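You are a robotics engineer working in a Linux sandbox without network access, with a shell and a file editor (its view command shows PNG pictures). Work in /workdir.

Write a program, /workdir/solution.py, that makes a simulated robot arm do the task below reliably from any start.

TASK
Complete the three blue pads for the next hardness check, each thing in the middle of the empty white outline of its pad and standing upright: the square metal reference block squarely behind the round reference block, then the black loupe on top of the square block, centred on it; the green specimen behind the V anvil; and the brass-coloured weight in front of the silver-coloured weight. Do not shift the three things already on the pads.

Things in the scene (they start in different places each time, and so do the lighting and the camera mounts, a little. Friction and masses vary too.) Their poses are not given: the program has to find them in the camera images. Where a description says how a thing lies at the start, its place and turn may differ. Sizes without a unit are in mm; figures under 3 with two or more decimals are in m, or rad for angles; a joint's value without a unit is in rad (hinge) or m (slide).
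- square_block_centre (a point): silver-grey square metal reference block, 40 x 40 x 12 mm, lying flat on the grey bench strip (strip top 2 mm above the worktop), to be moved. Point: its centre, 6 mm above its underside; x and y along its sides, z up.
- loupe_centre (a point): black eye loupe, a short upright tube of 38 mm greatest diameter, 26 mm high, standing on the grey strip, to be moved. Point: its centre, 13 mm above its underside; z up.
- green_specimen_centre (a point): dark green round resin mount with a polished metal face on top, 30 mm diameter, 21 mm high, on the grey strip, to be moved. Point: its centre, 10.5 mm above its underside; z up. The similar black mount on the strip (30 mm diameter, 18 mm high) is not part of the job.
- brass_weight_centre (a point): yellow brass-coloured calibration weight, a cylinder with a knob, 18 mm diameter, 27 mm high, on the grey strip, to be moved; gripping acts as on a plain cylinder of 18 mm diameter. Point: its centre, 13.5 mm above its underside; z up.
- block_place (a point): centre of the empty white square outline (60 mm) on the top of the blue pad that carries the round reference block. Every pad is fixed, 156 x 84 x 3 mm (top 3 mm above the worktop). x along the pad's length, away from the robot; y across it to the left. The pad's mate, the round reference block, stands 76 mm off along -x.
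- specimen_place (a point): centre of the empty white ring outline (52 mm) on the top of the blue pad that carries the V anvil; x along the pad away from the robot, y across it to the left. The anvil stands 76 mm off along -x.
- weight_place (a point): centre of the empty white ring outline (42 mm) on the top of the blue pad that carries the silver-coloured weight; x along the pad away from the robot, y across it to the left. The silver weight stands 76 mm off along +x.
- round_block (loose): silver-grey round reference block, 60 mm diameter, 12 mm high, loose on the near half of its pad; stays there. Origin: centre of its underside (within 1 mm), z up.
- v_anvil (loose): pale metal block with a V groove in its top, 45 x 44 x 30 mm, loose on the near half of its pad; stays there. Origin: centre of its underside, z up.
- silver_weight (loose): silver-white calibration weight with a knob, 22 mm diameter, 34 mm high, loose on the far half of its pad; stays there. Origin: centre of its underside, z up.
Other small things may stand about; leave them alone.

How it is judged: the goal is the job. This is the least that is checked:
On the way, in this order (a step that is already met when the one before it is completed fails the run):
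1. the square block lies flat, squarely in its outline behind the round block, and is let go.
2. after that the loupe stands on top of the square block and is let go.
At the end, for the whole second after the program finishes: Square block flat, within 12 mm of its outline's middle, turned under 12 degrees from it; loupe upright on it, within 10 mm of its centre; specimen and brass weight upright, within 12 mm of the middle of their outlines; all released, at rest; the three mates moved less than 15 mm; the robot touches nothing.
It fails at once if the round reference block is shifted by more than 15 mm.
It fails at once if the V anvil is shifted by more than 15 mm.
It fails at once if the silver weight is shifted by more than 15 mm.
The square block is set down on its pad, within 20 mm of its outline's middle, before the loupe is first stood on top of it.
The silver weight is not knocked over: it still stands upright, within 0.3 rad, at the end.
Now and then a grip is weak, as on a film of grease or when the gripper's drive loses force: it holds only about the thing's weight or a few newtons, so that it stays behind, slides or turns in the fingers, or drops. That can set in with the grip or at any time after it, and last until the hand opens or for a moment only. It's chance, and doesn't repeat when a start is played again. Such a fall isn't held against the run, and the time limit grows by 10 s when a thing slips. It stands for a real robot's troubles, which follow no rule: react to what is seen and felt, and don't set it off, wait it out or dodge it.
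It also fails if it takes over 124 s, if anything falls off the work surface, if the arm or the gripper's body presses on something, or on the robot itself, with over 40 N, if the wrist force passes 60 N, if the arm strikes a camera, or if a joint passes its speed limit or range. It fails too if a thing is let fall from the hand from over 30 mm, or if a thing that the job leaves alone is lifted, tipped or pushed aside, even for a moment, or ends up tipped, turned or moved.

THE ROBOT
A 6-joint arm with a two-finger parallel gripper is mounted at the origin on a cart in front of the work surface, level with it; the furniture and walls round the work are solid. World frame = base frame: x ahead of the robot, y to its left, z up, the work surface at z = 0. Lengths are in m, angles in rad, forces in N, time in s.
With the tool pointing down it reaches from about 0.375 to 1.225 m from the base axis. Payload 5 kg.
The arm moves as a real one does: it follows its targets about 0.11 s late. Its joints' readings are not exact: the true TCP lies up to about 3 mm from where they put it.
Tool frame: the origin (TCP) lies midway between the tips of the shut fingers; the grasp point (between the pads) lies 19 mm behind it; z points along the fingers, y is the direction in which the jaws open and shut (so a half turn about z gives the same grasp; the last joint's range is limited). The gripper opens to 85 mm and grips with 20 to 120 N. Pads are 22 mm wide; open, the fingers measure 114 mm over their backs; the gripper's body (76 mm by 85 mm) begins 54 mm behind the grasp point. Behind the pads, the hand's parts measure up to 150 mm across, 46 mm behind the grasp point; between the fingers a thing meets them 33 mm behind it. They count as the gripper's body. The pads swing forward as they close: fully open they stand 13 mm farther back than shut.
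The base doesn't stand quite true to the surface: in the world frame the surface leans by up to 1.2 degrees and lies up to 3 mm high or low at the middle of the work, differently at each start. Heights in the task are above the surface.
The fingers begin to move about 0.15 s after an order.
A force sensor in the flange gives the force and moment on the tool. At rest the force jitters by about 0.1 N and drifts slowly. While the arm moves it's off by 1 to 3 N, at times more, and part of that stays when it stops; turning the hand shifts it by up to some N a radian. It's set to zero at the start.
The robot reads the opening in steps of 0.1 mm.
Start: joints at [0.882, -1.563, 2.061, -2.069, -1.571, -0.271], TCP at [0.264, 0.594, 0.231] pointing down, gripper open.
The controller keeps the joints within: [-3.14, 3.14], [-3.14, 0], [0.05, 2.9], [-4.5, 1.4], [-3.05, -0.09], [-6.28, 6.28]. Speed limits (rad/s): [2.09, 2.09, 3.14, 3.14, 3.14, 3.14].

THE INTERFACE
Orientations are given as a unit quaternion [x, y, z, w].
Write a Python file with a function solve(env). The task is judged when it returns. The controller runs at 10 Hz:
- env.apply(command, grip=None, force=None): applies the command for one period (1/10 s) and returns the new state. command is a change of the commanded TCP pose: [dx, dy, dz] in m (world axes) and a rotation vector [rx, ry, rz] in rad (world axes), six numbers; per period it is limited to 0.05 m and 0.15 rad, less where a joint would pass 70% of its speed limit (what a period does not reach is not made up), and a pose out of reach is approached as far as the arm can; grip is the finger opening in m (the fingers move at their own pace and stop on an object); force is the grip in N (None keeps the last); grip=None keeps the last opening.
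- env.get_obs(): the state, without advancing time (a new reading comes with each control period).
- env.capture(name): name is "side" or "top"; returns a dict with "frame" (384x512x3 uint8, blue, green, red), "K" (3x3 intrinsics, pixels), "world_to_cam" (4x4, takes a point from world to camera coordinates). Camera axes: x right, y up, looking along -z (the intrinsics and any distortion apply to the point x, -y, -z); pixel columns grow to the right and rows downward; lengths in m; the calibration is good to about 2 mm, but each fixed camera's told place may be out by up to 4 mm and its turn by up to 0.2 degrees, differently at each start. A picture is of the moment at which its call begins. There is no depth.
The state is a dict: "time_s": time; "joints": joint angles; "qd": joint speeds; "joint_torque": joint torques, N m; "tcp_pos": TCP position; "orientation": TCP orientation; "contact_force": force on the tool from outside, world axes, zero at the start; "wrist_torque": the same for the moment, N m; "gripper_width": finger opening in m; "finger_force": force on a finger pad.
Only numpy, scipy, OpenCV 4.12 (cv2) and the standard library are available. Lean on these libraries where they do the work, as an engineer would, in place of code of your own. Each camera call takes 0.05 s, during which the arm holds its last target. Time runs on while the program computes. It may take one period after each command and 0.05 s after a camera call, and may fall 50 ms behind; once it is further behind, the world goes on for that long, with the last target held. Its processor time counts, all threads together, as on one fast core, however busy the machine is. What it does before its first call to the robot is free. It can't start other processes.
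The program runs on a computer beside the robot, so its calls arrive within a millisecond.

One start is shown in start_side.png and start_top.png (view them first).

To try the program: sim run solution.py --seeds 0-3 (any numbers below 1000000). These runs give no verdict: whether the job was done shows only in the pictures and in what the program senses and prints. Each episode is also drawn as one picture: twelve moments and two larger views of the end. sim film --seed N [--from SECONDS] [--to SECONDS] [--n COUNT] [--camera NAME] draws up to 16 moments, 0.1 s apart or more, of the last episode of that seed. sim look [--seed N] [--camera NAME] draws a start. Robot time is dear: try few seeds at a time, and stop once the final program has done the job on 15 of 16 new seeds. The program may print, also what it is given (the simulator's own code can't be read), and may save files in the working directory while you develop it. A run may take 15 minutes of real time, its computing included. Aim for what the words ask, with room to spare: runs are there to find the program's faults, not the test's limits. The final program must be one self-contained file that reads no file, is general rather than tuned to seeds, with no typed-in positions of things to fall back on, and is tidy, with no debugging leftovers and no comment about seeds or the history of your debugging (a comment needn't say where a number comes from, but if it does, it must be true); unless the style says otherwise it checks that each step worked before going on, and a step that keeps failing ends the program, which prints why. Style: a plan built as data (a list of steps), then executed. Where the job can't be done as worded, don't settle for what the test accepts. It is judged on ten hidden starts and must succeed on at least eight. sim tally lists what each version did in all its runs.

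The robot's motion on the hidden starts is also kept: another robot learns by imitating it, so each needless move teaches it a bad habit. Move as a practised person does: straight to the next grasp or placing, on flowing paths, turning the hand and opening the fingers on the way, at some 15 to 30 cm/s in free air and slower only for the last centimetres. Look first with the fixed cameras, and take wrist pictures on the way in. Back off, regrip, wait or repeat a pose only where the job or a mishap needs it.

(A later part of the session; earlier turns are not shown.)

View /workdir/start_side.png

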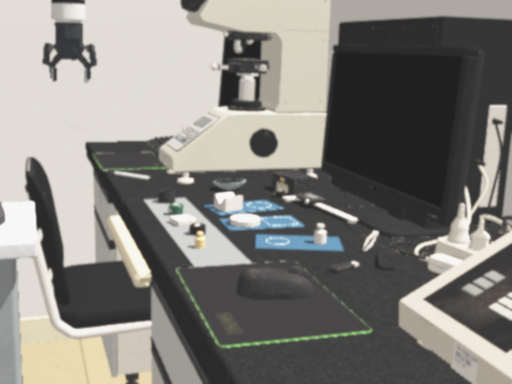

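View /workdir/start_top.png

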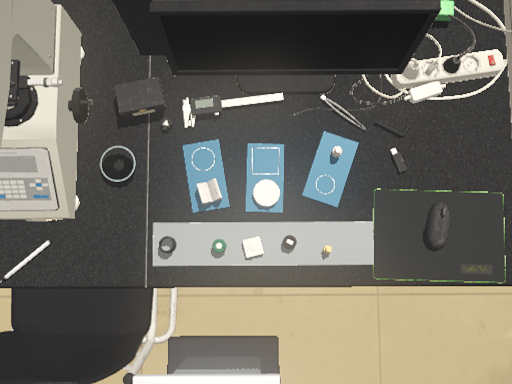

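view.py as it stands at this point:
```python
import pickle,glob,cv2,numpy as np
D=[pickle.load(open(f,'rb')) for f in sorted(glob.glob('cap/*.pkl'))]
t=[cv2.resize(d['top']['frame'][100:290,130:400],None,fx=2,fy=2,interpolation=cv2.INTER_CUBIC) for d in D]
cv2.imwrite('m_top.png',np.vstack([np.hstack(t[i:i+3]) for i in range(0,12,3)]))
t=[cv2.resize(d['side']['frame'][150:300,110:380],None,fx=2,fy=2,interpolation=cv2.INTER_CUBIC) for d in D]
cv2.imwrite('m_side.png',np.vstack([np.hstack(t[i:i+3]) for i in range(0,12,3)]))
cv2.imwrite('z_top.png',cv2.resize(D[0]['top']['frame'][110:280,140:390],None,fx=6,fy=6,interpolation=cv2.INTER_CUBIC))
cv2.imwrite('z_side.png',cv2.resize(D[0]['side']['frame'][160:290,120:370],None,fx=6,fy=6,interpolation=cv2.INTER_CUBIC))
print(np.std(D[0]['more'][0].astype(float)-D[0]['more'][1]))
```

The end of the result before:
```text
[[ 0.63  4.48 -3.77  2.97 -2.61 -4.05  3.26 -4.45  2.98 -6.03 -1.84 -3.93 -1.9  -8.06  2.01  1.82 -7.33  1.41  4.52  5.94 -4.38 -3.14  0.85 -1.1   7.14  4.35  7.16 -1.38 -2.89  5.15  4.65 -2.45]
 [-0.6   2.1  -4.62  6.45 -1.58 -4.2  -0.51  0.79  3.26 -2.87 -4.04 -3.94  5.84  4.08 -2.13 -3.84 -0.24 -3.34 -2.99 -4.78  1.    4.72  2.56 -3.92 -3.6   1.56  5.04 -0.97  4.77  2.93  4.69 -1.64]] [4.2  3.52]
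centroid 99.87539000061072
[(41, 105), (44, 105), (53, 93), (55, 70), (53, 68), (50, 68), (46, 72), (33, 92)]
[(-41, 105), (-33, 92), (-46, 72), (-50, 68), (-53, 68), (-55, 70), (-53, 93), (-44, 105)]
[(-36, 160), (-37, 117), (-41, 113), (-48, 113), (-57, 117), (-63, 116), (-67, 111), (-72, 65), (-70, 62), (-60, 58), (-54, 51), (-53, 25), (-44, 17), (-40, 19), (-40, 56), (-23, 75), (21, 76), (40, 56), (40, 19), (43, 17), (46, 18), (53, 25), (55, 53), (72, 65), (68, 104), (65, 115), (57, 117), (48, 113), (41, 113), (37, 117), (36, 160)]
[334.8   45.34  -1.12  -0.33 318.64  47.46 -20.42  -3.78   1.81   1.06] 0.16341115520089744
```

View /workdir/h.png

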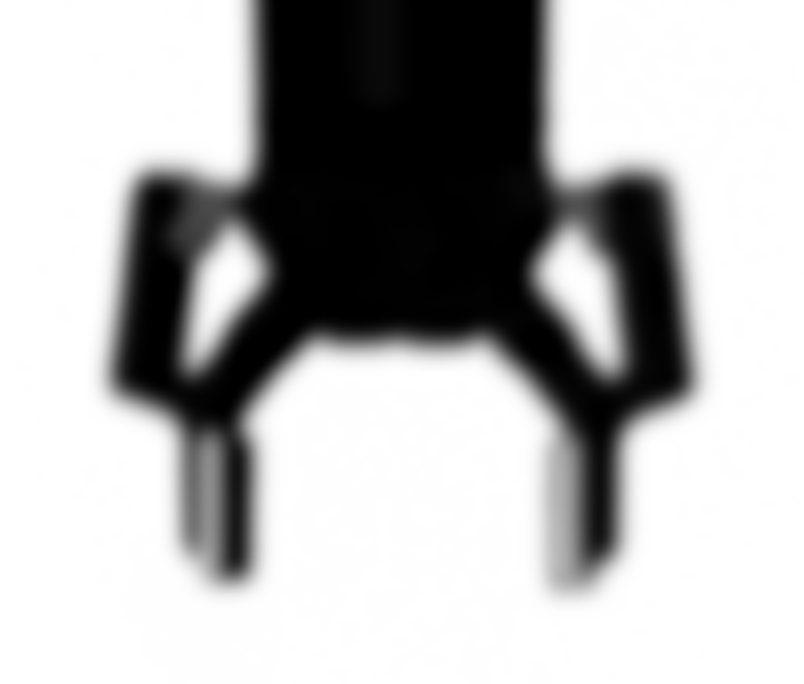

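```bash
cd /workdir; cat > solution.py <<'E'
"""Complete the three blue pads for the next hardness check.

The top camera finds the pads and the things, the side camera adds the height and lean of the
bench, and both are corrected against the robot's own hand. The job is a list of steps
(make_plan), run by execute; after a mishap the robot looks again and plans what is left.
Lengths are in m, except for outlines and rectified views, which are in mm.
"""
from collections import Counter, namedtuple

import cv2
import numpy as np
from scipy.ndimage import map_coordinates
from scipy.optimize import least_squares, linear_sum_assignment, minimize
from scipy.spatial.transform import Rotation

MM = 1e-3
UP = np.array([0.0, 0.0, 1.0])

# ---------------------------------------------------------------- the job

Body = namedtuple("Body", "radius height")
BODIES = {
    "block": Body(0.028, 0.012),
    "loupe": Body(0.019, 0.026),
    "specimen": Body(0.015, 0.021),
    "weight": Body(0.009, 0.027),
    "black mount": Body(0.015, 0.018),
    "round block": Body(0.030, 0.012),
    "anvil": Body(0.032, 0.030),
    "silver weight": Body(0.011, 0.034),
}
# The things to move, in order, and their widths between the jaws.
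WIDTHS = {"block": 0.040, "loupe": 0.038, "specimen": 0.030, "weight": 0.018}
# Each pad, named after the thing that goes on it: its mate, and how far along the pad from
# its middle the outline lies. The mate stands as far the other way.
PADS = {"block": ("round block", 0.038), "specimen": ("anvil", 0.038),
        "weight": ("silver weight", -0.038)}
PAD_SIZE, PAD_TOP = (0.156, 0.084), 0.003
STRIP_SIZE, STRIP_TOP = (0.098, 0.490), 0.002
WORK_ZONE = np.array([[0.35, -0.46], [0.78, 0.22]])  # the part of the bench that is searched

PLACE_TOLERANCE, TURN_TOLERANCE = 0.006, np.radians(6)
MAX_TRIES = 4

Step = namedtuple("Step", "action thing")
Pose = namedtuple("Pose", "xy yaw")


class Mishap(Exception):
    """A step did not work."""


def make_plan(things):
    """Steps that put the things in place. Each is checked once the hand is out of the way."""
    plan, unchecked = [], []
    for thing in things:
        plan += [Step("reach", thing), *unchecked, Step("grasp", thing), Step("carry", thing),
                 Step("set_down", thing), Step("release", thing)]
        unchecked = [Step("check", thing)]
    if things:
        plan += [Step("withdraw", things[-1]), *unchecked]
    return plan


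# ---------------------------------------------------------------- geometry

def turn(points, angle):
    c, s = np.cos(angle), np.sin(angle)
    return np.asarray(points) @ np.array([[c, s], [-s, c]])


def wrap(angle, period):
    return (angle + period / 2) % period - period / 2


def circle(radius):
    angles = np.linspace(0, 2 * np.pi, 49)
    return radius * np.c_[np.cos(angles), np.sin(angles)]


def rectangle(length, width):
    return np.array([(-1, -1), (1, -1), (1, 1), (-1, 1), (-1, -1)]) * (length / 2, width / 2)


def resample(line, spacing):
    """Evenly spaced points along a polyline, with their distances along it."""
    along = np.r_[0, np.cumsum(np.linalg.norm(np.diff(line, axis=0), axis=1))]
    even = np.linspace(0, along[-1], max(int(along[-1] / spacing), 2) + 1)
    return np.column_stack([np.interp(even, along, column) for column in line.T]), even


def outline(*lines, spacing=1.0):
    """Points and inward normals of polylines that run anticlockwise round a shape."""
    points, normals = [], []
    for line in lines:
        dense, _ = resample(np.asarray(line, float), spacing)
        step = np.diff(dense, axis=0)
        points.append(dense[:-1] + step / 2)
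        normals.append(turn(step / np.linalg.norm(step, axis=1, keepdims=True), np.pi / 2))
    return np.vstack(points), np.vstack(normals)


def box_distance(points, pose, size):
    """Distance of points from a rectangle, zero inside it."""
    local = np.abs(turn(np.asarray(points) - pose.xy, -pose.yaw)) - np.asarray(size) / 2
    return np.linalg.norm(np.maximum(local, 0), axis=-1)


# ---------------------------------------------------------------- pictures

def brightness(image):
    return np.maximum(np.maximum(image[..., 0], image[..., 1]), image[..., 2])


def darkness(image):
    return -brightness(image)


def blueness(image):
    return image[..., 0] - image[..., 2]


def greenness(image):
    return np.maximum(image[..., 1] - np.maximum(image[..., 0], image[..., 2]), 0)


def yellowness(image):
    return np.maximum(np.minimum(image[..., 1], image[..., 2]) - image[..., 0], 0)


# How a thing looks from above: what sets it off, its outline, the height at which that outline
# is best seen, and the turns to try.
Look = namedtuple("Look", "feature shape height angles")
LOOKS = {
    "block": Look(brightness, outline(rectangle(40, 40)), 0.011, np.radians(range(-45, 45, 9))),
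    "loupe": Look(darkness, outline(circle(18.5), circle(13)[::-1]), 0.014, [0.0]),
    "specimen": Look(greenness, outline(circle(15)), 0.011, [0.0]),
    "weight": Look(yellowness, outline(circle(9)), 0.011, [0.0]),
    "black mount": Look(darkness, outline(circle(15)), 0.009, [0.0]),
}
PAD_LOOK = Look(blueness, outline(rectangle(*PAD_SIZE) / MM), PAD_TOP, np.radians(range(-39, 40, 3)))
STRIP_LOOK = Look(brightness, outline(rectangle(*STRIP_SIZE) / MM), STRIP_TOP, np.radians([-1, 0, 1]))
MARKINGS = {"block": rectangle(58, 58), "specimen": circle(25), "weight": circle(20)}
MIN_SCORE = 0.4

# Half of the open hand as the side camera sees it at the start: mm across and above the TCP.
HAND_EDGE = np.array([(0, 75), (22, 75), (40, 55), (55, 54), (72, 64), (66, 116), (57, 117),
                      (48, 113), (41, 113), (37, 117), (36, 150)])
HAND_HOLE = np.array([(52, 68), (47, 71), (33, 92), (42, 106), (53, 93), (55, 70), (52, 68)])
# The blue cap on the wrist, as two rims: radius, height above the TCP, slant away from the base.
CAP_RIMS = [(0.0453, 0.335, -0.08), (0.0475, 0.319, -0.43)]


def sample(image, points):
    return map_coordinates(image, np.moveaxis(points, -1, 0)[::-1], order=1, mode="nearest")


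def edge_field(feature):
    """Gradient of a feature image, levelled off so that edges count alike in sun and shade."""
    smooth = cv2.GaussianBlur(feature, (0, 0), 1.0)
    gx = cv2.Sobel(smooth, cv2.CV_32F, 1, 0, scale=1 / 8)
    gy = cv2.Sobel(smooth, cv2.CV_32F, 0, 1, scale=1 / 8)
    level = cv2.magnitude(gx, gy) + 2.5
    return cv2.merge([gx / level, gy / level])


def score_map(field, shape, angles, shrink=1):
    """Best agreement of an outline with an edge field at each pixel, and the turn that gives it."""
    small = cv2.resize(field, None, fx=1 / shrink, fy=1 / shrink, interpolation=cv2.INTER_AREA)
    best, best_angle = np.full(small.shape[:2], -1, np.float32), np.zeros(small.shape[:2], np.float32)
    for angle in angles:
        cells = np.rint(turn(shape[0], angle) / shrink).astype(int)
        half = np.abs(cells).max(axis=0)
        kernel = np.zeros((*(2 * half[::-1] + 1), 2), np.float32)
        np.add.at(kernel, tuple((cells + half).T[::-1]), turn(shape[1], angle) / len(cells))
        score = sum(cv2.filter2D(small[..., i], -1, kernel[..., i], borderType=cv2.BORDER_CONSTANT)
                    for i in range(2))
        best_angle[score > best] = angle
        best = np.maximum(best, score)
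    return [cv2.resize(a, field.shape[1::-1], interpolation=cv2.INTER_NEAREST) for a in (best, best_angle)]


def best_match(field, shape, scores, angles=None):
    """Refine the peak of a score map: (score, pixel, turn). Without angles there is no turning."""
    peak = np.array(cv2.minMaxLoc(scores)[3])
    points, normals = shape
    gx, gy = cv2.split(field)
    lever = np.abs(points).max()

    def cost(x):
        angle = x[2] / lever if len(x) > 2 else 0.0
        at, inward = turn(points, angle) + x[:2], turn(normals, angle)
        return -np.mean(sample(gx, at) * inward[:, 0] + sample(gy, at) * inward[:, 1])

    start = np.r_[peak, [] if angles is None else angles[peak[1], peak[0]] * lever]
    simplex = np.vstack([start, start + 1.5 * np.eye(len(start))])
    fit = minimize(cost, start, method="Nelder-Mead",
                   options={"initial_simplex": simplex, "xatol": 0.1, "fatol": 1e-3})
    return -fit.fun, fit.x[:2], 0.0 if angles is None else fit.x[2] / lever


class Camera:
    """A fixed camera, as told, with a correction (rotation vector, shift) applied to its pose."""

    def __init__(self, shot, correction):
        to_camera = shot["world_to_cam"]
        self.eye = np.linalg.inv(to_camera)[:3, 3] + correction[3:]
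        self.lens = shot["K"] @ np.diag([1, -1, -1]) @ to_camera[:3, :3] @ cv2.Rodrigues(correction[:3])[0]

    def project(self, points):
        pixels = (points - self.eye) @ self.lens.T
        return pixels[..., :2] / pixels[..., 2:]

    def onto(self, pixels, plane, height):
        """The points that pixels show, at a height above the plane z = plane . (x, y, 1)."""
        rays = np.insert(pixels, 2, 1.0, axis=-1) @ np.linalg.inv(self.lens).T
        normal = np.array([-plane[0], -plane[1], 1.0])
        return self.eye + rays * ((plane[2] + height - normal @ self.eye) / (rays @ normal))[..., None]


class View:
    """A picture rectified onto a plane in space, at 1 mm a pixel."""

    def __init__(self, camera, frame, origin, axes, size):
        self.camera, self.origin, self.axes = camera, origin, np.array(axes) * MM
        homography = camera.lens @ np.c_[self.axes.T, origin - camera.eye]
        self.image = cv2.warpPerspective(
            frame.astype(np.float32), homography, tuple(int(n) for n in size),
            flags=cv2.INTER_LINEAR | cv2.WARP_INVERSE_MAP, borderMode=cv2.BORDER_REPLICATE)

    def point(self, at):
        return self.origin + at @ self.axes

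    def pixel(self, at):
        """Where a spot of the view lies in the camera's picture."""
        return self.camera.project(self.point(at))

    def grid(self):
        """x and y of every spot of a view from above."""
        rows, columns = self.image.shape[:2]
        return np.dstack(np.meshgrid(np.arange(columns), np.arange(rows))) * MM + self.origin[:2]


# ---------------------------------------------------------------- the scene

# Something seen by the top camera: its pixel, the height above the bench of what that pixel
# shows, its turn, and the height of what it stands on. Its place follows from the calibration.
Sighting = namedtuple("Sighting", "pixel height yaw base")


class Scene:
    """The cameras' corrections, the plane of the bench, and where everything is."""

    # Expected spread of the unknowns: top camera, side camera, bench plane.
    SPREAD = np.r_[[0.002] * 3, [0.0025] * 3, [0.002] * 3, [0.0025] * 3, [0.03] * 3]

    def __init__(self, top_shot, side_shot, tcp):
        self.top_shot, self.side_shot = top_shot, side_shot
        self.unknowns = np.zeros(15)
        self.top, self.side, self.plane = self.unpack(self.unknowns)
        self.seen, self.caps = {}, []
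        self.find_strip_and_pads()
        self.hand = self.find_hand(tcp)
        self.edges = None
        self.adjust()
        for reach in (6.0, 2.0):
            self.edges = self.pair_edges(reach)
            self.adjust()
        self.find_things()
        self.bare = self.without_things()

    # -- calibration

    def unpack(self, unknowns):
        x = unknowns * self.SPREAD
        return Camera(self.top_shot, x[:6]), Camera(self.side_shot, x[6:12]), x[12:]

    def adjust(self):
        """Fit both cameras and the bench to the hand, the wrist cap and the edges both cameras see."""
        def residuals(unknowns):
            top, side, plane = self.unpack(unknowns)
            parts = [unknowns, (side.project(self.hand[0]) - self.hand[1]) / 0.3]
            parts += [(top.project(point) - pixel) / 0.5 for point, pixel in self.caps]
            if self.edges:
                top_pixels, heights, side_pixels, normals = self.edges
                miss = np.sum((side.project(top.onto(top_pixels, plane, heights)) - side_pixels) * normals, axis=1)
                parts.append(0.5 * np.arctan(miss / 0.5))
            return np.concatenate(parts)

        self.unknowns = least_squares(residuals, self.unknowns, method="lm", ftol=1e-4).x
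        self.top, self.side, self.plane = self.unpack(self.unknowns)

    def find_hand(self, tcp):
        """The TCP and its pixel in the side picture, from the open hand's silhouette."""
        across = np.cross(tcp - self.side.eye, UP)
        across /= np.linalg.norm(across)
        view = View(self.side, self.side_shot["frame"], tcp - 0.1 * across - 0.03 * UP, [across, UP], (200, 200))
        shape = outline(HAND_EDGE, HAND_HOLE, HAND_EDGE[::-1] * (-1, 1), HAND_HOLE[::-1] * (-1, 1))
        field = edge_field(darkness(view.image) / 4)
        score, at, _ = best_match(field, shape, score_map(field, shape, [0.0])[0])
        if score < MIN_SCORE:
            raise Mishap("the side camera does not see the hand")
        return tcp, view.pixel(at)

    def sight_cap(self, frame, state):
        """Correct the top camera by where it sees the cap on the wrist."""
        tcp, ring = state["tcp_pos"], circle(1.0)
        centre = tcp + CAP_RIMS[0][1] * UP
        rims = np.vstack([np.c_[turn(radius * ring, state["joints"][0]), height + slant * radius * ring[:, 0]]
                          for radius, height, slant in CAP_RIMS])
        flat = self.top.onto(self.top.project(tcp + rims), np.zeros(3), centre[2]) - centre
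        hull = cv2.convexHull((flat[:, :2] / MM).astype(np.float32))[:, 0]
        shape = outline(np.vstack([hull, hull[:1]]))
        view = View(self.top, frame, centre - (0.075, 0.075, 0), np.eye(3)[:2], (150, 150))
        field = edge_field(blueness(view.image))
        score, at, _ = best_match(field, shape, score_map(field, shape, [0.0])[0])
        if score > MIN_SCORE and np.linalg.norm(view.point(at) - centre) < 0.015:
            self.caps.append((centre, view.pixel(at)))
            self.adjust()

    def pair_edges(self, reach):
        """Find the edges of the pads and the strip in the side picture, within reach pixels."""
        points, inner, heights = [], [], []
        for name, size in [("strip", STRIP_SIZE)] + [(pad + " pad", PAD_SIZE) for pad in PADS]:
            pose, height = self.pose(name), self.seen[name].height
            rim, normals = outline(rectangle(*size), spacing=0.008)
            keep = np.abs(normals).max(axis=1) > 0.999
            if name == "strip":
                keep &= np.abs(normals[:, 0]) > 0.5  # its ends may be covered
            xy = pose.xy + turn(rim[keep], pose.yaw)
            points.append(self.above(xy, height))
            inner.append(self.above(xy + turn(normals[keep], pose.yaw + np.pi / 2) * MM, height))
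            heights.append(np.full(len(xy), height))
        points, heights = np.vstack(points), np.concatenate(heights)
        pixels = self.side.project(points)
        along = self.side.project(np.vstack(inner)) - pixels
        normals = turn(along / np.linalg.norm(along, axis=1, keepdims=True), np.pi / 2)

        image = brightness(self.side_shot["frame"].astype(np.float32))
        offsets = np.arange(-reach, reach + 0.01, 0.1)
        line = pixels[:, None] + offsets[:, None] * normals[:, None]
        rise = sample(image, line + 0.8 * normals[:, None]) - sample(image, line - 0.8 * normals[:, None])
        best = rise.argmax(axis=1)
        good = (rise.max(axis=1) > 15) & (best > 0) & (best < len(offsets) - 1)
        if good.sum() < 40:
            raise Mishap("the side camera does not see the pads")
        found = line[np.arange(len(best)), best]
        return self.top.project(points)[good], heights[good], found[good], normals[good]

    # -- where things are

    def above(self, xy, height):
        return np.insert(xy, 2, xy @ self.plane[:2] + self.plane[2] + height, axis=-1)

    def pose(self, name):
        sighting = self.seen[name]
        return Pose(self.top.onto(sighting.pixel, self.plane, sighting.height)[:2], sighting.yaw)

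    def record(self, name, pose, base):
        self.seen[name] = Sighting(self.top.project(self.above(pose.xy, base)), base, pose.yaw, base)

    def target(self, thing):
        """The pose a thing is to have, and the height of what it is to stand on."""
        if thing == "loupe":
            return self.pose("block"), PAD_TOP + BODIES["block"].height
        pad = self.pose(thing + " pad")
        return Pose(pad.xy + turn((PADS[thing][1], 0), pad.yaw), pad.yaw), PAD_TOP

    def misplacement(self, thing):
        """How far a thing is from its target, and how far turned."""
        pose, (target, _) = self.pose(thing), self.target(thing)
        turned = abs(wrap(pose.yaw - target.yaw, np.pi / 2)) if thing == "block" else 0.0
        return np.linalg.norm(pose.xy - target.xy), turned

    def in_place(self, thing):
        distance, turned = self.misplacement(thing)
        return distance < PLACE_TOLERANCE and turned < TURN_TOLERANCE

    def support(self, thing, xy):
        """Height of what a thing seen at xy stands on."""
        if thing != "block" and box_distance(xy, self.pose("block"), (0.04, 0.04)) == 0:
            return self.seen["block"].base + BODIES["block"].height
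        for mate in ("round block", "anvil"):
            if np.linalg.norm(xy - self.pose(mate).xy) < BODIES[mate].radius * (1 if mate == "round block" else 0.7):
                return PAD_TOP + BODIES[mate].height
        if any(box_distance(xy, self.pose(pad + " pad"), PAD_SIZE) < BODIES[thing].radius / 2 for pad in PADS):
            return PAD_TOP
        return STRIP_TOP

    def obstacles(self, *but):
        """Rows of x, y, radius, top height."""
        return np.array([[*self.pose(name).xy, body.radius, self.seen[name].base + body.height]
                         for name, body in BODIES.items() if name not in but])

    # -- finding them

    def from_above(self, frame, height, zone=WORK_ZONE):
        axes = np.c_[np.eye(2), self.plane[:2]]
        return View(self.top, frame, self.above(zone[0], height), axes, (zone[1] - zone[0]) / MM)

    def find_strip_and_pads(self):
        view = self.from_above(self.top_shot["frame"], PAD_TOP)
        field = edge_field(STRIP_LOOK.feature(view.image) / 2)
        score, at, yaw = best_match(field, STRIP_LOOK.shape, *score_map(field, STRIP_LOOK.shape, STRIP_LOOK.angles, 3))
        if score < MIN_SCORE:
            raise Mishap("the grey strip is not to be seen")
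        self.seen["strip"] = Sighting(view.pixel(at), STRIP_TOP, yaw, 0.0)

        field = edge_field(PAD_LOOK.feature(view.image))
        scores, angles = score_map(field, PAD_LOOK.shape, PAD_LOOK.angles, 3)
        lines = cv2.morphologyEx(view.image[..., 2], cv2.MORPH_TOPHAT, np.ones((11, 11), np.uint8))
        pads, marked = [], []
        for _ in PADS:
            score, at, yaw = best_match(field, PAD_LOOK.shape, scores, angles)
            if score < MIN_SCORE:
                raise Mishap("fewer than three pads are to be seen")
            cv2.circle(scores, tuple(int(n) for n in at), 75, -1.0, -1)
            pads.append((at, yaw))
            marked.append([np.median(sample(lines, at + turn(outline(MARKINGS[name])[0] + (along / MM, 0), yaw)))
                           for name, (_, along) in PADS.items()])
        for name, index in zip(PADS, linear_sum_assignment(np.transpose(marked), maximize=True)[1]):
            (at, yaw), (mate, along) = pads[index], PADS[name]
            self.seen[name + " pad"] = Sighting(view.pixel(at), PAD_TOP, yaw, 0.0)
            self.seen[mate] = Sighting(view.pixel(at - turn((along / MM, 0), yaw)), PAD_TOP, yaw, PAD_TOP)

    def find_things(self):
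        """Find everything on the strip, the most distinct first."""
        strip = self.pose("strip")
        corners = strip.xy + turn(rectangle(*STRIP_SIZE), strip.yaw)
        zone = np.array([corners.min(axis=0) - 0.015, corners.max(axis=0) + 0.015])
        taken = []
        for name in ("specimen", "weight", "loupe", "black mount", "block"):
            look = LOOKS[name]
            view = self.from_above(self.top_shot["frame"], STRIP_TOP + look.height, zone)
            field = edge_field(look.feature(view.image))
            scores, angles = score_map(field, look.shape, look.angles, 2)
            for xy in taken:
                cv2.circle(scores, tuple(int(n) for n in (xy - zone[0]) / MM), 28, -1.0, -1)
            score, at, yaw = best_match(field, look.shape, scores, angles if name == "block" else None)
            if score < MIN_SCORE:
                raise Mishap(f"the {name} is not to be seen on the strip")
            self.seen[name] = Sighting(view.pixel(at), STRIP_TOP + look.height, yaw, STRIP_TOP)
            taken.append(view.point(at)[:2])

    def without_things(self):
        """The first top picture with the things to be moved painted out."""
        mask = np.zeros(self.top_shot["frame"].shape[:2], np.uint8)
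        for thing in WIDTHS:
            rim = self.above(self.pose(thing).xy + circle(BODIES[thing].radius + 0.007), self.seen[thing].height)
            cv2.fillConvexPoly(mask, np.rint(self.top.project(rim)).astype(np.int32), 255)
        return cv2.inpaint(self.top_shot["frame"], mask, 2, cv2.INPAINT_TELEA)

    def find_again(self, thing, frame, within):
        """Look for a thing round where it last was, among the edges that the bare bench lacks."""
        look, last = LOOKS[thing], self.pose(thing).xy
        zone = np.clip([last - within - 0.03, last + within + 0.03], *WORK_ZONE)
        now, bare = (self.from_above(f, self.seen[thing].base + look.height, zone) for f in (frame, self.bare))
        field = edge_field(look.feature(now.image)) - edge_field(look.feature(bare.image))
        scores, angles = score_map(field, look.shape, look.angles, 2)
        score, at, yaw = best_match(field, look.shape, scores, angles if thing == "block" else None)
        if score < MIN_SCORE:
            return False
        base = self.support(thing, now.point(at)[:2])
        self.seen[thing] = Sighting(now.pixel(at), base + look.height, yaw, base)
        return True


# ---------------------------------------------------------------- the arm

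PERIOD = 0.1
SPEED, ACCELERATION, TURN_RATE = 0.28, 0.8, 1.2
NEAREST_REACH = 0.39
GRIP_FORCE = 20.0
FINGER_WIDTH, FINGER_THICKNESS = 0.022, 0.0145


def rounded(corners):
    """A dense path along a polyline, with its corners cut by Bezier curves."""
    corners = np.array(corners)
    t = np.linspace(0, 1, 25)[:, None]
    path = [corners[:1]]
    for before, corner, after in zip(corners, corners[1:], corners[2:]):
        ends = []
        for leg in (before - corner, after - corner):
            length = max(np.linalg.norm(leg), 1e-9)
            cut = min(0.04, 0.8 * length) if np.allclose(leg[:2], 0) else min(0.06, 0.5 * length)
            ends.append(corner + leg * cut / length)
        path.append((1 - t) ** 2 * ends[0] + 2 * t * (1 - t) * corner + t ** 2 * ends[1])
    return resample(np.vstack(path + [corners[-1:]]), MM)


def trajectory(corners, yaw_from, yaw_to):
    """Poses (x, y, z, yaw), one a period, that flow through the corners and end gently."""
    path, along = rounded(corners)
    spacing = along[1]
    sideways = np.r_[0, np.cumsum(np.linalg.norm(np.diff(path[:, :2], axis=0), axis=1))]
    share = sideways / sideways[-1] if sideways[-1] > 0.01 else along / along[-1]
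    yaw = yaw_from + (yaw_to - yaw_from) * (share + share ** 2 * (3 - 2 * share)) / 2

    bend = np.linalg.norm(np.gradient(np.gradient(path, spacing, axis=0), spacing, axis=0), axis=1)
    speed = np.minimum.reduce([np.full(len(path), SPEED), np.sqrt(ACCELERATION / (bend + 1e-6)),
                               TURN_RATE / (np.abs(np.gradient(yaw, spacing)) + 1e-6),
                               0.025 + 4.0 * (along[-1] - along)])
    speed[[0, -1]] = 0.0
    gain = 2 * ACCELERATION * along
    squared = np.minimum.accumulate(speed ** 2 - gain) + gain
    squared = np.minimum.accumulate((squared + gain)[::-1])[::-1] - gain
    speed = np.sqrt(np.maximum(squared, 0))
    times = np.r_[0, np.cumsum(2 * spacing / (speed[:-1] + speed[1:] + 1e-9))]
    ticks = np.linspace(0, times[-1], int(np.ceil(times[-1] / PERIOD)) + 1)[1:]
    return np.column_stack([np.interp(ticks, times, column) for column in (*path.T, yaw)])


class Arm:
    """Keeps the commanded pose: the tool points down, and yaw is the direction the jaws move in."""

    def __init__(self, env):
        self.env, self.state = env, env.get_obs()
        jaws = Rotation.from_quat(self.state["orientation"]).apply((0, 1, 0))
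        self.pose = np.r_[self.state["tcp_pos"], np.arctan2(jaws[1], jaws[0])]

    @property
    def width(self):
        return self.state["gripper_width"]

    @property
    def push(self):
        return self.state["contact_force"][2]

    def step(self, pose=None, grip=None):
        change = np.zeros(4) if pose is None else pose - self.pose
        self.state = self.env.apply([*change[:3], 0.0, 0.0, change[3]], grip, GRIP_FORCE)
        self.pose = self.pose + change

    def rise(self, height):
        self.step(self.pose + (0, 0, height, 0))

    def arch(self, goal, yaw, cruise):
        """Trajectory up to the cruising height, across (keeping within reach) and down to the goal."""
        here = self.pose[:3]
        first, last = np.r_[here[:2], max(here[2], cruise)], np.r_[goal[:2], max(goal[2], cruise)]
        line = np.linspace(first, last, 41)
        radii = np.linalg.norm(line[:, :2], axis=1)
        corners = [here, first, last, goal]
        if radii.min() < min(NEAREST_REACH, radii[0], radii[-1]):
            scale = (NEAREST_REACH + 0.01) / radii.min()
            corners.insert(2, line[radii.argmin()] * (scale, scale, 1))
        distinct = [c for i, c in enumerate(corners) if i == 0 or np.linalg.norm(c - corners[i - 1]) > 1e-6]
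        return trajectory(distinct, self.pose[3], yaw)


# ---------------------------------------------------------------- the steps

TIP_HEIGHT = 0.004  # of the fingertips above a held thing's underside
HEADROOM = 0.028  # of the TCP above what it passes over
GRASP_GAP, RELEASE_GAP = 0.020, 0.012  # opening beyond a thing's width
CREEP_ZONE, CREEP_STEP = 0.002, 0.0006
TOUCH_FORCE, BUMP_FORCE = 2.0, 6.0


def finger_clearance(xy, yaws, opening, obstacles):
    """For each yaw, the least distance between the open fingers at xy and the obstacles."""
    size = (opening + 2 * FINGER_THICKNESS, FINGER_WIDTH)
    return np.array([np.min(box_distance(obstacles[:, :2], Pose(xy, yaw), size) - obstacles[:, 2]) for yaw in yaws])


class Worker:
    """Carries out the steps of a plan; each raises Mishap if it did not work."""

    def __init__(self, env):
        self.env, self.arm = env, Arm(env)
        self.scene = Scene(env.capture("top"), env.capture("side"), self.arm.state["tcp_pos"])
        self.place_yaw = self.held_width = self.free_push = None

    def look(self):
        frame = self.env.capture("top")["frame"]
        self.scene.sight_cap(frame, self.arm.state)
        return frame

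    def cruise(self, goal, *carried):
        """A height that clears everything near the straight way to the goal."""
        obstacles = self.scene.obstacles(*carried)
        way = np.linspace(self.arm.pose[:2], goal[:2], 50)
        gaps = np.linalg.norm(way[:, None] - obstacles[:, :2], axis=2).min(axis=0) - obstacles[:, 2]
        top = obstacles[gaps < 0.06, 3].max(initial=0.015)
        return self.scene.above(way, top + HEADROOM)[:, 2].max()

    def choose_yaws(self, thing):
        """Jaw directions for the grasp and the placing: room for the fingers, then least turning."""
        scene, now = self.scene, self.arm.pose[3]
        pose, (target, _) = scene.pose(thing), scene.target(thing)
        if thing == "block":
            picks = now + wrap(pose.yaw - now + np.array([0, np.pi / 2]), np.pi)
            places = now + wrap(target.yaw - now, np.pi / 2) + np.pi / 2 * np.arange(-2, 3)
        else:
            picks, places = now + np.radians(range(-90, 91, 5)), now + np.radians(range(-180, 181, 5))

        def crowding(xy, yaws, gap, base):
            obstacles = scene.obstacles(thing)
            obstacles = obstacles[obstacles[:, 3] > base + MM]
            room = finger_clearance(xy, yaws, WIDTHS[thing] + gap, obstacles)
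            return (np.maximum(0.016 - room, 0) / 0.006) ** 2

        cost = (np.abs(picks - now) + crowding(pose.xy, picks, GRASP_GAP, scene.seen[thing].base))[:, None]
        cost = cost + np.abs(places - picks[:, None]) + crowding(target.xy, places, RELEASE_GAP, scene.target(thing)[1])
        last_joint = self.arm.state["joints"][5] - (places - now)
        cost += 100.0 * (np.abs(last_joint) > 4.5)
        pick, place = np.unravel_index(cost.argmin(), cost.shape)
        return picks[pick], places[place]

    def reach(self, thing):
        """Bring the open fingers down round the thing. The first way in also corrects the top camera."""
        arm, scene = self.arm, self.scene

        def grasp_point():
            return scene.above(scene.pose(thing).xy, scene.seen[thing].base + TIP_HEIGHT)

        goal = grasp_point()
        if np.linalg.norm(goal[:2]) < NEAREST_REACH - 0.01:
            raise Mishap("it is too near the robot to reach")
        yaw, self.place_yaw = self.choose_yaws(thing)
        cruise = self.cruise(goal)
        shift, free_push = np.zeros(4), arm.push
        for pose in arm.arch(goal, yaw, cruise):
            distance = np.linalg.norm(pose[:2] - goal[:2])
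            if not scene.caps and distance < 0.12:
                self.look()
            shift[:3] += np.clip(grasp_point() - goal - shift[:3], -0.002, 0.002)
            aloft = arm.state["tcp_pos"][2] > cruise - 0.015
            arm.step(pose + shift, WIDTHS[thing] + GRASP_GAP if aloft else None)
            if aloft:
                free_push = arm.push
            elif arm.push - free_push > BUMP_FORCE:
                arm.rise(0.01)
                raise Mishap("the fingers came down on something")

    def grasp(self, thing):
        arm = self.arm
        for _ in range(15):
            before = arm.width
            arm.step(grip=0.0)
            stopped = abs(arm.width - before) < 0.0003 and arm.width < WIDTHS[thing] + GRASP_GAP / 2
            if stopped or arm.state["finger_force"] > 0.7 * GRIP_FORCE:
                break
        if abs(arm.width - WIDTHS[thing]) > 0.005:
            raise Mishap(f"the fingers closed to {arm.width / MM:.1f} mm")
        self.held_width = arm.width

    def feel_hold(self, thing):
        if self.arm.width < self.held_width - 0.006:
            self.scene.record(thing, Pose(self.arm.state["tcp_pos"][:2], 0.0), PAD_TOP)
            raise Mishap("it slipped from the fingers")

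    def carry(self, thing):
        """Take the thing to just above its place, or until it touches, if it has slid down."""
        arm, scene = self.arm, self.scene
        target, base = scene.target(thing)
        goal = scene.above(target.xy, base + TIP_HEIGHT + CREEP_ZONE)
        for pose in arm.arch(goal, self.place_yaw, max(self.cruise(goal, thing), goal[2] + 0.02)):
            arm.step(pose)
            self.feel_hold(thing)
            if np.linalg.norm(arm.state["tcp_pos"][:2] - goal[:2]) > 0.003:
                self.free_push = arm.push
            elif arm.push - self.free_push > BUMP_FORCE:
                break

    def set_down(self, thing):
        """Lower the thing until its support is felt, or as far as the fingertips may go."""
        arm = self.arm
        target, base = self.scene.target(thing)
        lowest = self.scene.above(target.xy, base + TIP_HEIGHT - CREEP_ZONE)[2]
        while arm.push - self.free_push < TOUCH_FORCE and arm.pose[2] > lowest:
            arm.rise(-CREEP_STEP)
            self.feel_hold(thing)
        self.scene.record(thing, target, base)

    def release(self, thing):
        arm = self.arm
        opening = self.held_width + RELEASE_GAP
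        arm.step(np.r_[arm.pose[:2], arm.state["tcp_pos"][2], arm.pose[3]], opening)
        for _ in range(10):
            if arm.width > opening - RELEASE_GAP / 2:
                return
            arm.step()
        raise Mishap("the fingers do not open")

    def check(self, thing):
        if not self.scene.find_again(thing, self.look(), 0.03):
            raise Mishap("it is not seen at its place")
        distance, turned = self.scene.misplacement(thing)
        verdict = f"{distance / MM:.1f} mm off its place" + (f", turned {np.degrees(turned):.1f} degrees" if turned else "")
        if not self.scene.in_place(thing):
            raise Mishap(f"it is {verdict}")
        print(f"{thing} placed, {verdict}")

    def move_clear(self, xy):
        goal = np.r_[xy, 0.0]
        goal[2] = max(self.cruise(goal), 0.07)
        for pose in self.arm.arch(goal, self.arm.pose[3], goal[2]):
            self.arm.step(pose)

    def withdraw(self, thing):
        """Draw the hand back far enough for the top camera to see the pads."""
        self.move_clear((NEAREST_REACH + 0.02, self.arm.pose[1]))

    def recover(self, thing):
        """Let go, move the hand aside, find the thing, and say which things are still to be placed."""
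        arm, scene = self.arm, self.scene
        if arm.width > 0.008 and arm.state["finger_force"] > 1.0:
            self.held_width = arm.width
            self.release(thing)
        for aside, within in ((0.16, 0.10), (0.35, 0.30)):
            self.move_clear((NEAREST_REACH + 0.01, min(scene.pose(thing).xy[1] + aside, WORK_ZONE[1, 1] + aside / 5)))
            arm.step()
            if scene.find_again(thing, self.look(), within):
                return [name for name in WIDTHS if not scene.in_place(name)]
        raise Mishap(f"the {thing} cannot be found")


def execute(worker, plan):
    """Run a plan; after a mishap, go on with a new plan for what is left."""
    failures = Counter()
    while plan:
        step = plan.pop(0)
        try:
            getattr(worker, step.action)(step.thing)
        except Mishap as mishap:
            print(f"{step.action} {step.thing} failed: {mishap}")
            failures[step.thing] += 1
            if failures[step.thing] >= MAX_TRIES:
                raise Mishap(f"the {step.thing} failed {MAX_TRIES} times") from mishap
            plan = make_plan(worker.recover(step.thing))


def solve(env):
    try:
        execute(Worker(env), make_plan(list(WIDTHS)))
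    except Mishap as mishap:
        print(f"Stopped: {mishap}")
    else:
        print("All three pads are complete.")
E
cat > tv.py <<'E'
import pickle,glob,cv2,numpy as np,time,sys
cv2.setNumThreads(1)
import solution as S
np.set_printoptions(precision=2,suppress=True,linewidth=220)
sc=[];bm=S.best_match
def w(*a):
    r=bm(*a);sc.append(r[0]);return r
S.best_match=w
ims=[];sd=[]
for f in sorted(glob.glob('cap/*.pkl')):
    d=pickle.load(open(f,'rb'));sc.clear();t=time.process_time()
    try:s=S.Scene(d['top'],d['side'],d['obs']['tcp_pos'])
    except S.Mishap as m: print(f,m,np.array(sc));continue
    t=time.process_time()-t
    tp,h,sp,n=s.edges;miss=((s.side.project(s.top.onto(tp,s.plane,h))-sp)*n).sum(1)
    print(f[4:7],'%.2fs'%t,np.array(sc),'lean',np.degrees(s.plane[:2]),'z %.1f'%(s.above(np.array([.53,-.12]),0)[2]*1e3),len(miss),'%.2f'%np.median(abs(miss)),'strip',s.pose('strip').xy*1e3,'%.2f'%np.degrees(s.pose('strip').yaw))
    im=cv2.resize(d['top']['frame'],None,fx=3,fy=3,interpolation=cv2.INTER_CUBIC)
    def draw(xy,h,col):
        cv2.polylines(im,[np.rint((s.top.project(s.above(xy,h))*3+1)*16).astype(np.int32)],False,col,1,cv2.LINE_AA,4)
    for k,l in S.LOOKS.items():
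        p=s.pose(k);draw(p.xy+S.turn(l.shape[0],p.yaw)*1e-3,s.seen[k].height,dict(zip(S.LOOKS,[(0,0,255),(255,0,255),(0,255,0),(255,0,0),(0,255,255)]))[k])
    for k in S.PADS:
        p=s.pose(k+' pad');draw(p.xy+S.turn(S.rectangle(*S.PAD_SIZE),p.yaw),.003,(0,0,255))
        p=s.target(k)[0];draw(p.xy+S.turn(S.MARKINGS[k],p.yaw)*1e-3,.003,(0,0,255))
    p=s.pose('strip');draw(p.xy+S.turn(S.rectangle(*S.STRIP_SIZE),p.yaw),.002,(0,0,255))
    ims.append(im[350:880,400:1180])
    im=cv2.resize(d['side']['frame'],None,fx=3,fy=3,interpolation=cv2.INTER_CUBIC)
    for p,m in zip(sp,miss): cv2.circle(im,tuple(np.rint(p*3+1).astype(int).tolist()),1,(0,0,255) if abs(m)>.5 else (0,255,0),-1)
    sd.append(im[500:850,350:1130])
pick=[0,5,12,14,23,28]
cv2.imwrite('m.png',np.vstack([np.hstack([ims[j] for j in pick[i:i+2]]) for i in range(0,6,2)]))
cv2.imwrite('m_side.png',np.vstack([np.hstack([sd[j] for j in pick[i:i+2]]) for i in range(0,6,2)]))
E
python3 tv.py
```

```text
000 1.28s [0.85 0.87 0.86 0.86 0.6  0.72 0.83 0.9  0.91 0.81] lean [0.17 0.65] z -1.6 260 0.20 strip [ 435.4  -123.61] -0.21
001 1.42s [0.85 0.87 0.87 0.87 0.64 0.76 0.82 0.9  0.89 0.85] lean [-0.43  0.03] z -4.0 268 0.24 strip [ 437.18 -122.15] 0.00
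002 1.60s [0.85 0.87 0.87 0.86 0.63 0.74 0.82 0.88 0.87 0.82] lean [0.74 0.73] z -3.5 266 0.18 strip [ 437.64 -124.36] -0.17
003 1.52s [0.86 0.85 0.85 0.85 0.58 0.73 0.83 0.92 0.92 0.81] lean [1.34 0.43] z -2.5 260 0.18 strip [ 433.89 -128.2 ] 0.03
004 1.94s [0.87 0.88 0.88 0.88 0.59 0.75 0.82 0.93 0.92 0.75] lean [-0.53 -0.27] z -1.2 273 0.20 strip [ 435.57 -126.56] -0.22
005 1.56s [0.87 0.86 0.86 0.87 0.58 0.77 0.83 0.92 0.92 0.75] lean [0.29 0.83] z -2.0 268 0.24 strip [ 434.61 -125.25] -0.23
006 1.38s [0.85 0.85 0.83 0.85 0.62 0.72 0.8  0.9  0.9  0.71] lean [-0.39  0.21] z 2.1 272 0.18 strip [ 435.92 -126.16] 0.00
007 1.31s [0.86 0.86 0.86 0.87 0.56 0.74 0.82 0.92 0.92 0.75] lean [0.59 1.06] z 0.9 273 0.25 strip [ 434.07 -124.51] 0.01
008 1.48s [0.87 0.86 0.86 0.86 0.59 0.78 0.82 0.92 0.92 0.71] lean [-0.03 -0.16] z -2.4 261 0.19 strip [ 435.92 -126.67] -0.03
009 1.32s [0.87 0.86 0.86 0.86 0.55 0.75 0.83 0.91 0.9  0.8 ] lean [-0.39 -0.31] z -5.5 268 0.22 strip [ 437.29 -122.89] -0.12
010 1.38s [0.83 0.85 0.86 0.85 0.62 0.69 0.81 0.89 0.89 0.83] lean [-0.72  0.43] z -1.1 264 0.22 strip [ 435.27 -123.63] -0.15
011 1.49s [0.84 0.88 0.88 0.88 0.61 0.74 0.83 0.88 0.9  0.85] lean [ 0.33 -0.45] z -2.6 259 0.27 strip [ 434.42 -127.7 ] 0.00
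012 1.69s [0.83 0.89 0.85 0.85 0.59 0.66 0.82 0.88 0.88 0.86] lean [0.76 0.49] z -1.3 239 0.24 strip [ 434.33 -128.09] -0.18
013 1.44s [0.86 0.88 0.88 0.88 0.61 0.73 0.82 0.91 0.9  0.84] lean [-0.06 -0.21] z 0.1 262 0.15 strip [ 434.78 -127.96] -0.01
014 1.39s [0.86 0.86 0.86 0.86 0.6  0.73 0.83 0.92 0.92 0.8 ] lean [ 0.31 -0.77] z 2.7 264 0.20 strip [ 432.1  -131.82] 0.08
015 1.63s [0.82 0.86 0.87 0.87 0.6  0.74 0.83 0.87 0.87 0.86] lean [ 0.54 -0.53] z 1.3 275 0.31 strip [ 436.12 -130.27] -0.18
016 1.54s [0.85 0.84 0.84 0.82 0.57 0.7  0.81 0.92 0.91 0.7 ] lean [0.26 0.18] z -0.5 257 0.20 strip [ 438.43 -123.51] -0.17
017 1.82s [0.86 0.86 0.86 0.86 0.62 0.76 0.83 0.92 0.91 0.69] lean [ 0.61 -0.77] z -3.2 264 0.17 strip [ 433.6  -129.91] -0.07
018 1.55s [0.84 0.87 0.87 0.87 0.61 0.71 0.82 0.87 0.89 0.85] lean [0.02 0.97] z -1.5 254 0.23 strip [ 433.52 -124.57] -0.03
019 2.05s [0.84 0.87 0.88 0.87 0.59 0.72 0.82 0.85 0.89 0.87] lean [-0.04  0.62] z -1.0 271 0.22 strip [ 437.56 -121.77] 0.00
020 1.96s [0.86 0.88 0.87 0.87 0.62 0.73 0.83 0.91 0.9  0.84] lean [ 0.55 -0.78] z -1.8 266 0.20 strip [ 437.12 -127.92] 0.00
021 1.55s [0.85 0.88 0.87 0.87 0.55 0.73 0.84 0.88 0.88 0.82] lean [-0.24  0.39] z -3.2 275 0.19 strip [ 435.78 -125.97] 0.01
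022 1.54s [0.86 0.86 0.86 0.85 0.6  0.73 0.82 0.9  0.89 0.83] lean [-0.05 -0.13] z -2.2 267 0.23 strip [ 435.21 -126.44] 0.01
023 2.00s [0.82 0.85 0.84 0.83 0.63 0.75 0.81 0.85 0.85 0.85] lean [-0.28 -0.77] z -0.3 252 0.24 strip [ 432.87 -129.39] 0.17
024 1.53s [0.85 0.87 0.86 0.87 0.61 0.68 0.83 0.89 0.89 0.75] lean [0.23 0.53] z -5.0 265 0.26 strip [ 437.47 -120.31] 0.02
025 1.49s [0.85 0.88 0.88 0.88 0.63 0.73 0.83 0.9  0.9  0.83] lean [-0.33 -0.31] z -1.0 265 0.17 strip [ 433.2 -125.6] 0.06
026 1.75s [0.84 0.88 0.87 0.87 0.64 0.75 0.83 0.86 0.87 0.86] lean [-0.09  0.3 ] z 0.3 275 0.19 strip [ 434.69 -128.81] -0.18
027 1.76s [0.84 0.84 0.86 0.85 0.64 0.72 0.81 0.83 0.84 0.83] lean [-0.47 -0.46] z -3.1 270 0.19 strip [ 434.77 -125.8 ] 0.16
028 1.65s [0.78 0.85 0.85 0.82 0.59 0.68 0.78 0.82 0.86 0.86] lean [ 1.23 -0.35] z -4.0 257 0.34 strip [ 434.68 -126.05] 0.00
029 1.50s [0.83 0.88 0.88 0.87 0.62 0.72 0.83 0.88 0.88 0.87] lean [-0.09  0.62] z -3.3 257 0.31 strip [ 435.2  -126.05] -0.00
030 1.50s [0.82 0.87 0.87 0.86 0.64 0.71 0.81 0.89 0.89 0.83] lean [-0.1  -0.16] z -1.3 251 0.20 strip [ 431.36 -131.46] 0.15
031 1.33s [0.86 0.85 0.86 0.85 0.6  0.75 0.83 0.92 0.9  0.76] lean [ 0.33 -0.28] z -4.3 264 0.20 strip [ 433.55 -127.19] -0.01
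```

View /workdir/m.png

View /workdir/m_side.png

```bash
cd /workdir; cat > prof.py <<'E'
import pickle,glob,cv2,cProfile,pstats
cv2.setNumThreads(1)
import solution as S
d=pickle.load(open(sorted(glob.glob('cap/*.pkl'))[0],'rb'))
cProfile.run("S.Scene(d['top'],d['side'],d['obs']['tcp_pos'])",'p');pstats.Stats('p').sort_stats('cumtime').print_stats(22)
E
OMP_NUM_THREADS=1 python3 prof.py | cut -c1-140
```

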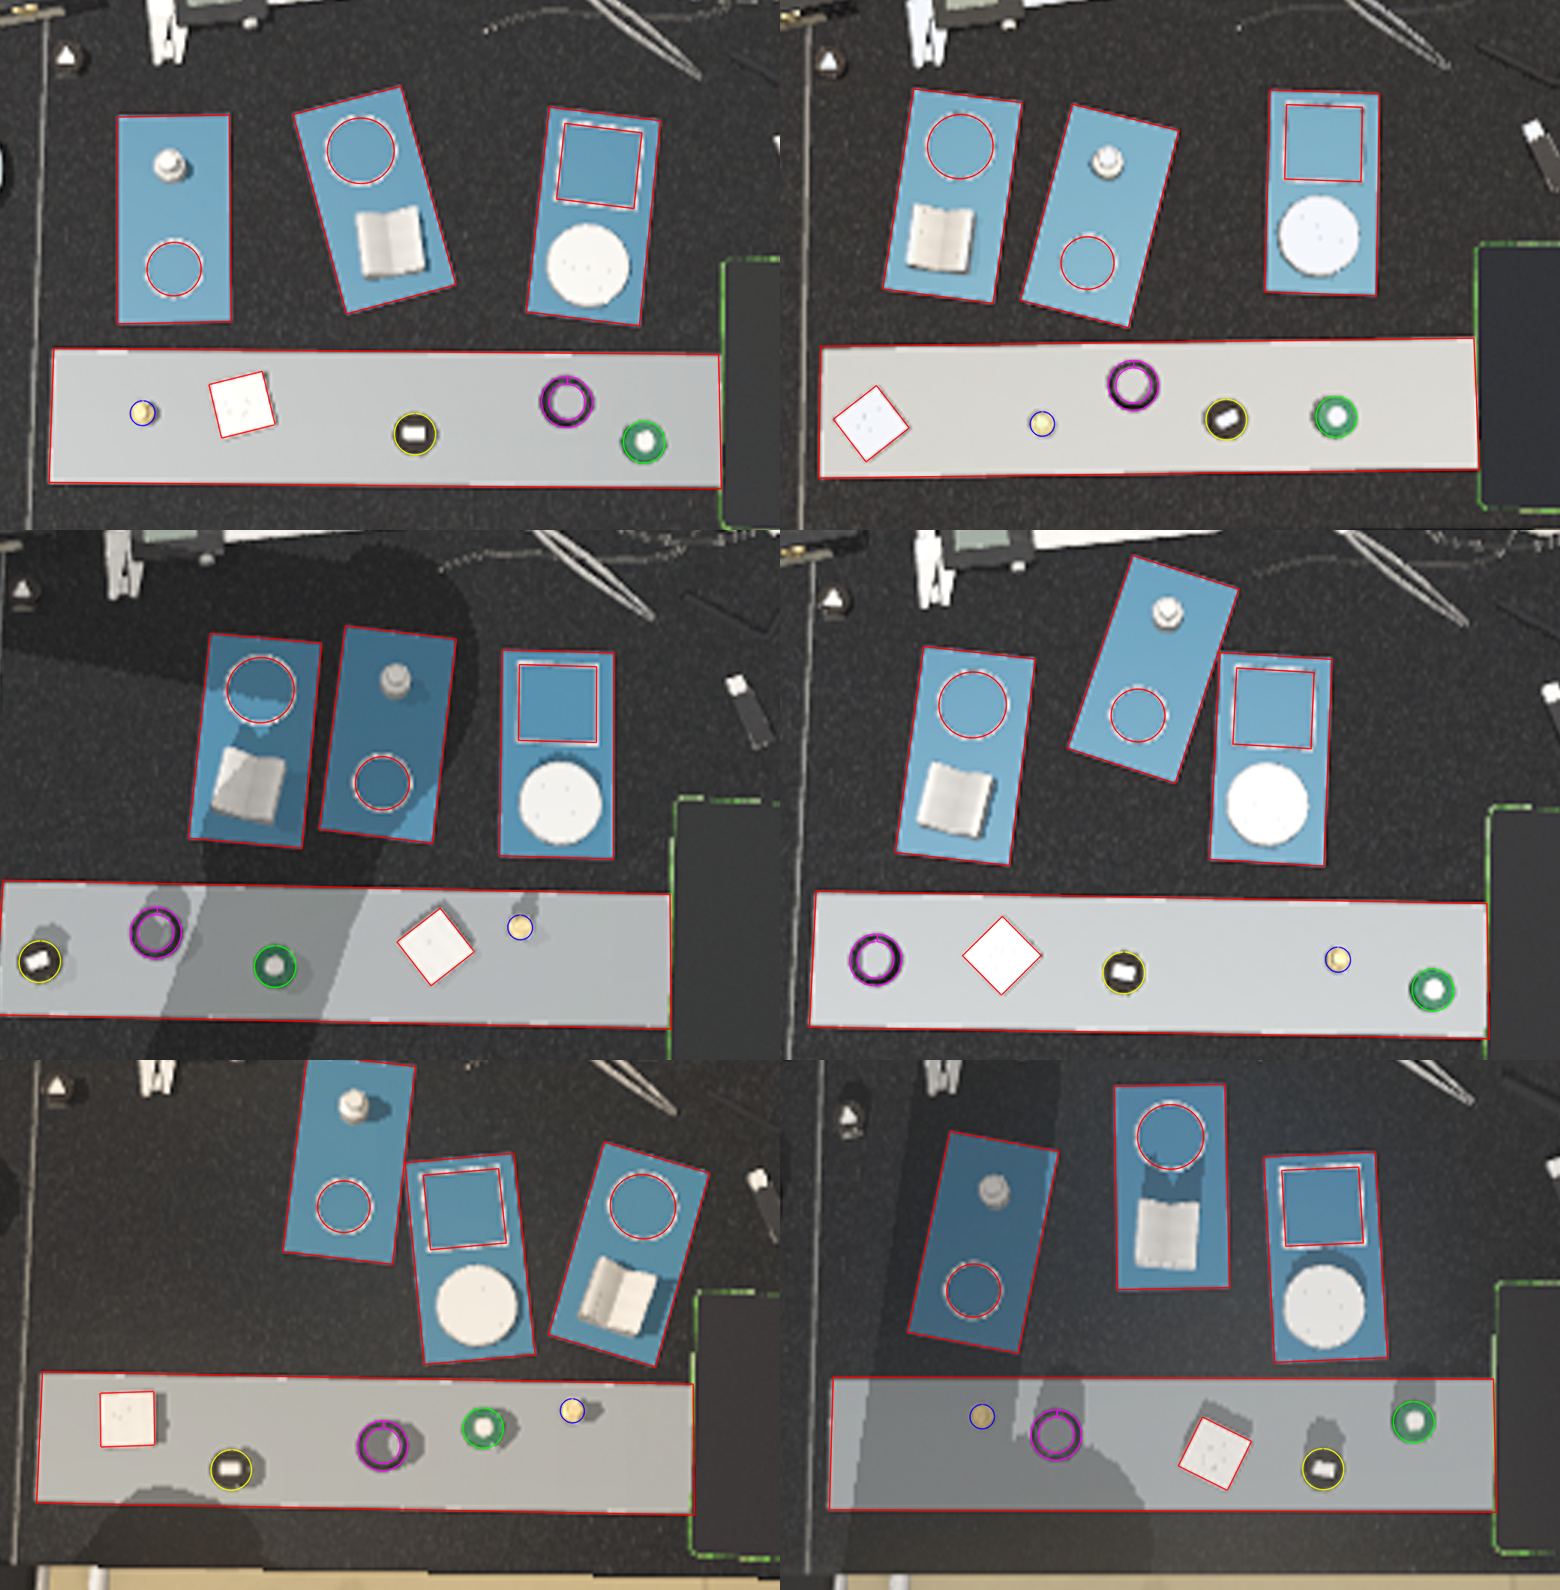

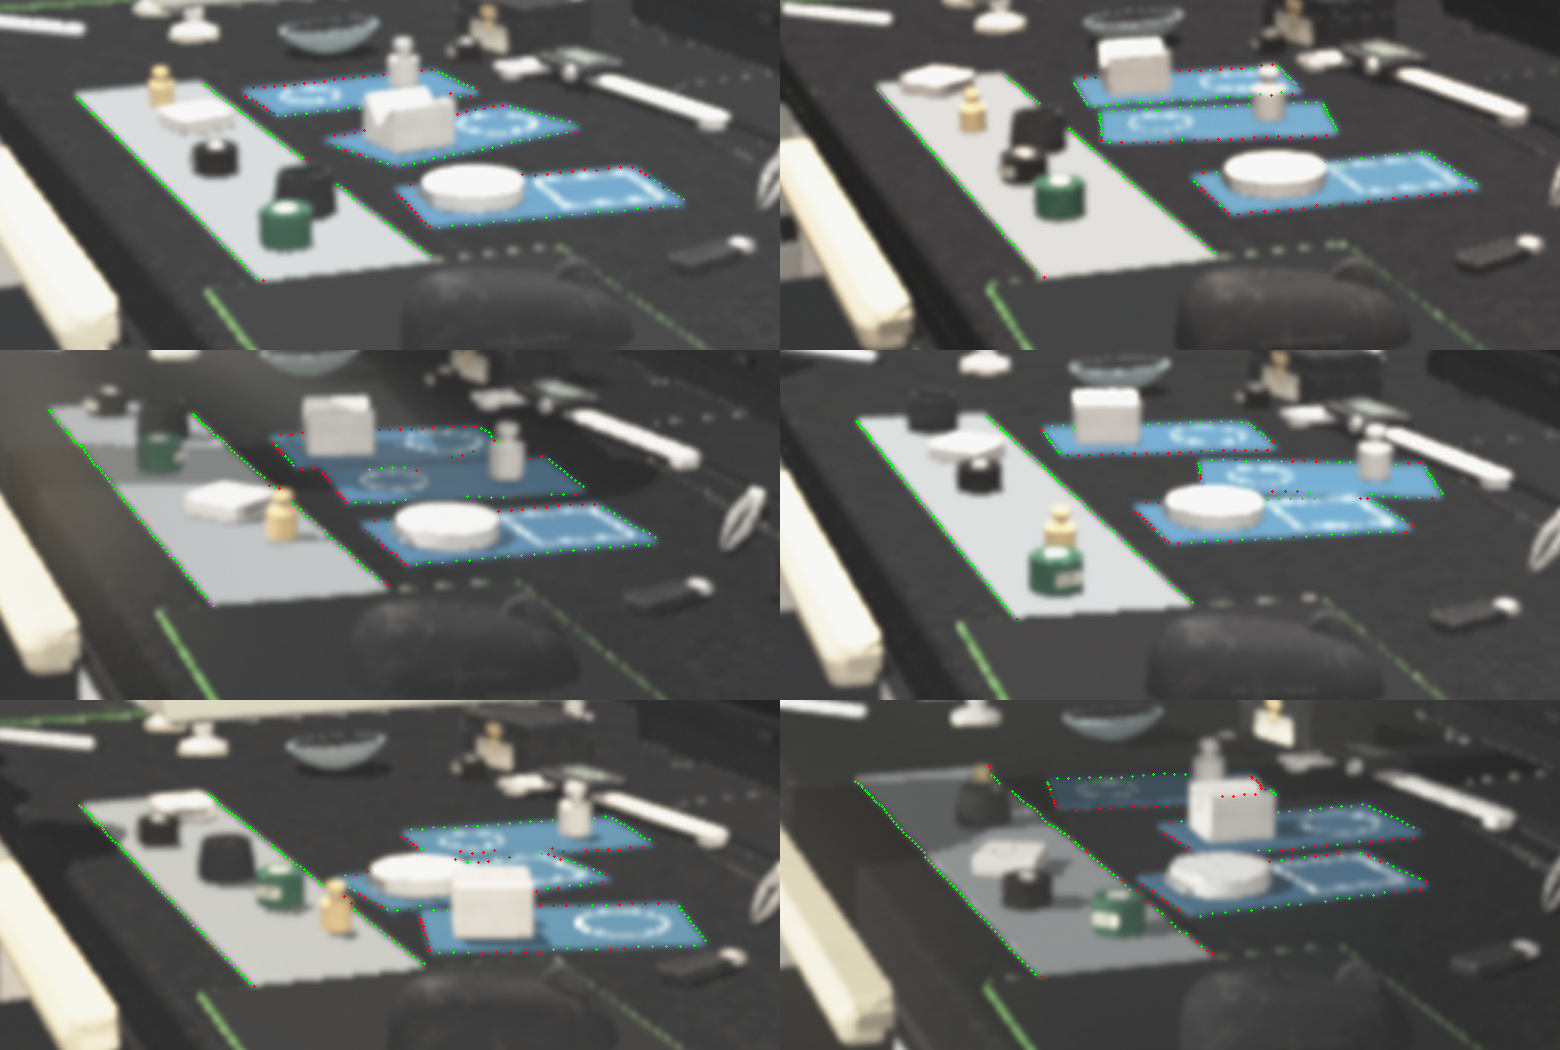

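```text
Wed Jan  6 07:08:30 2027    p

         95421 function calls (95355 primitive calls) in 1.544 seconds

   Ordered by: cumulative time
   List reduced from 297 to 22 due to restriction <22>

   ncalls  tottime  percall  cumtime  percall filename:lineno(function)
        1    0.000    0.000    1.544    1.544 {built-in method builtins.exec}
        1    0.000    0.000    1.544    1.544 <string>:1(<module>)
        1    0.002    0.002    1.544    1.544 /workdir/solution.py:257(__init__)
        8    0.013    0.002    1.219    0.152 /workdir/solution.py:167(score_map)
       45    0.008    0.000    1.188    0.026 {built-in method builtins.sum}
      135    0.001    0.000    1.180    0.009 /workdir/solution.py:176(<genexpr>)
       90    1.179    0.013    1.179    0.013 {filter2D}
        1    0.001    0.001    0.982    0.982 /workdir/solution.py:401(find_strip_and_pads)
        1    0.001    0.001    0.328    0.328 /workdir/solution.py:426(find_things)
        3    0.000    0.000    0.138    0.046 /workdir/solution.py:278(adjust)
      288    0.007    0.000    0.113    0.000 /workdir/solution.py:280(residuals)
```

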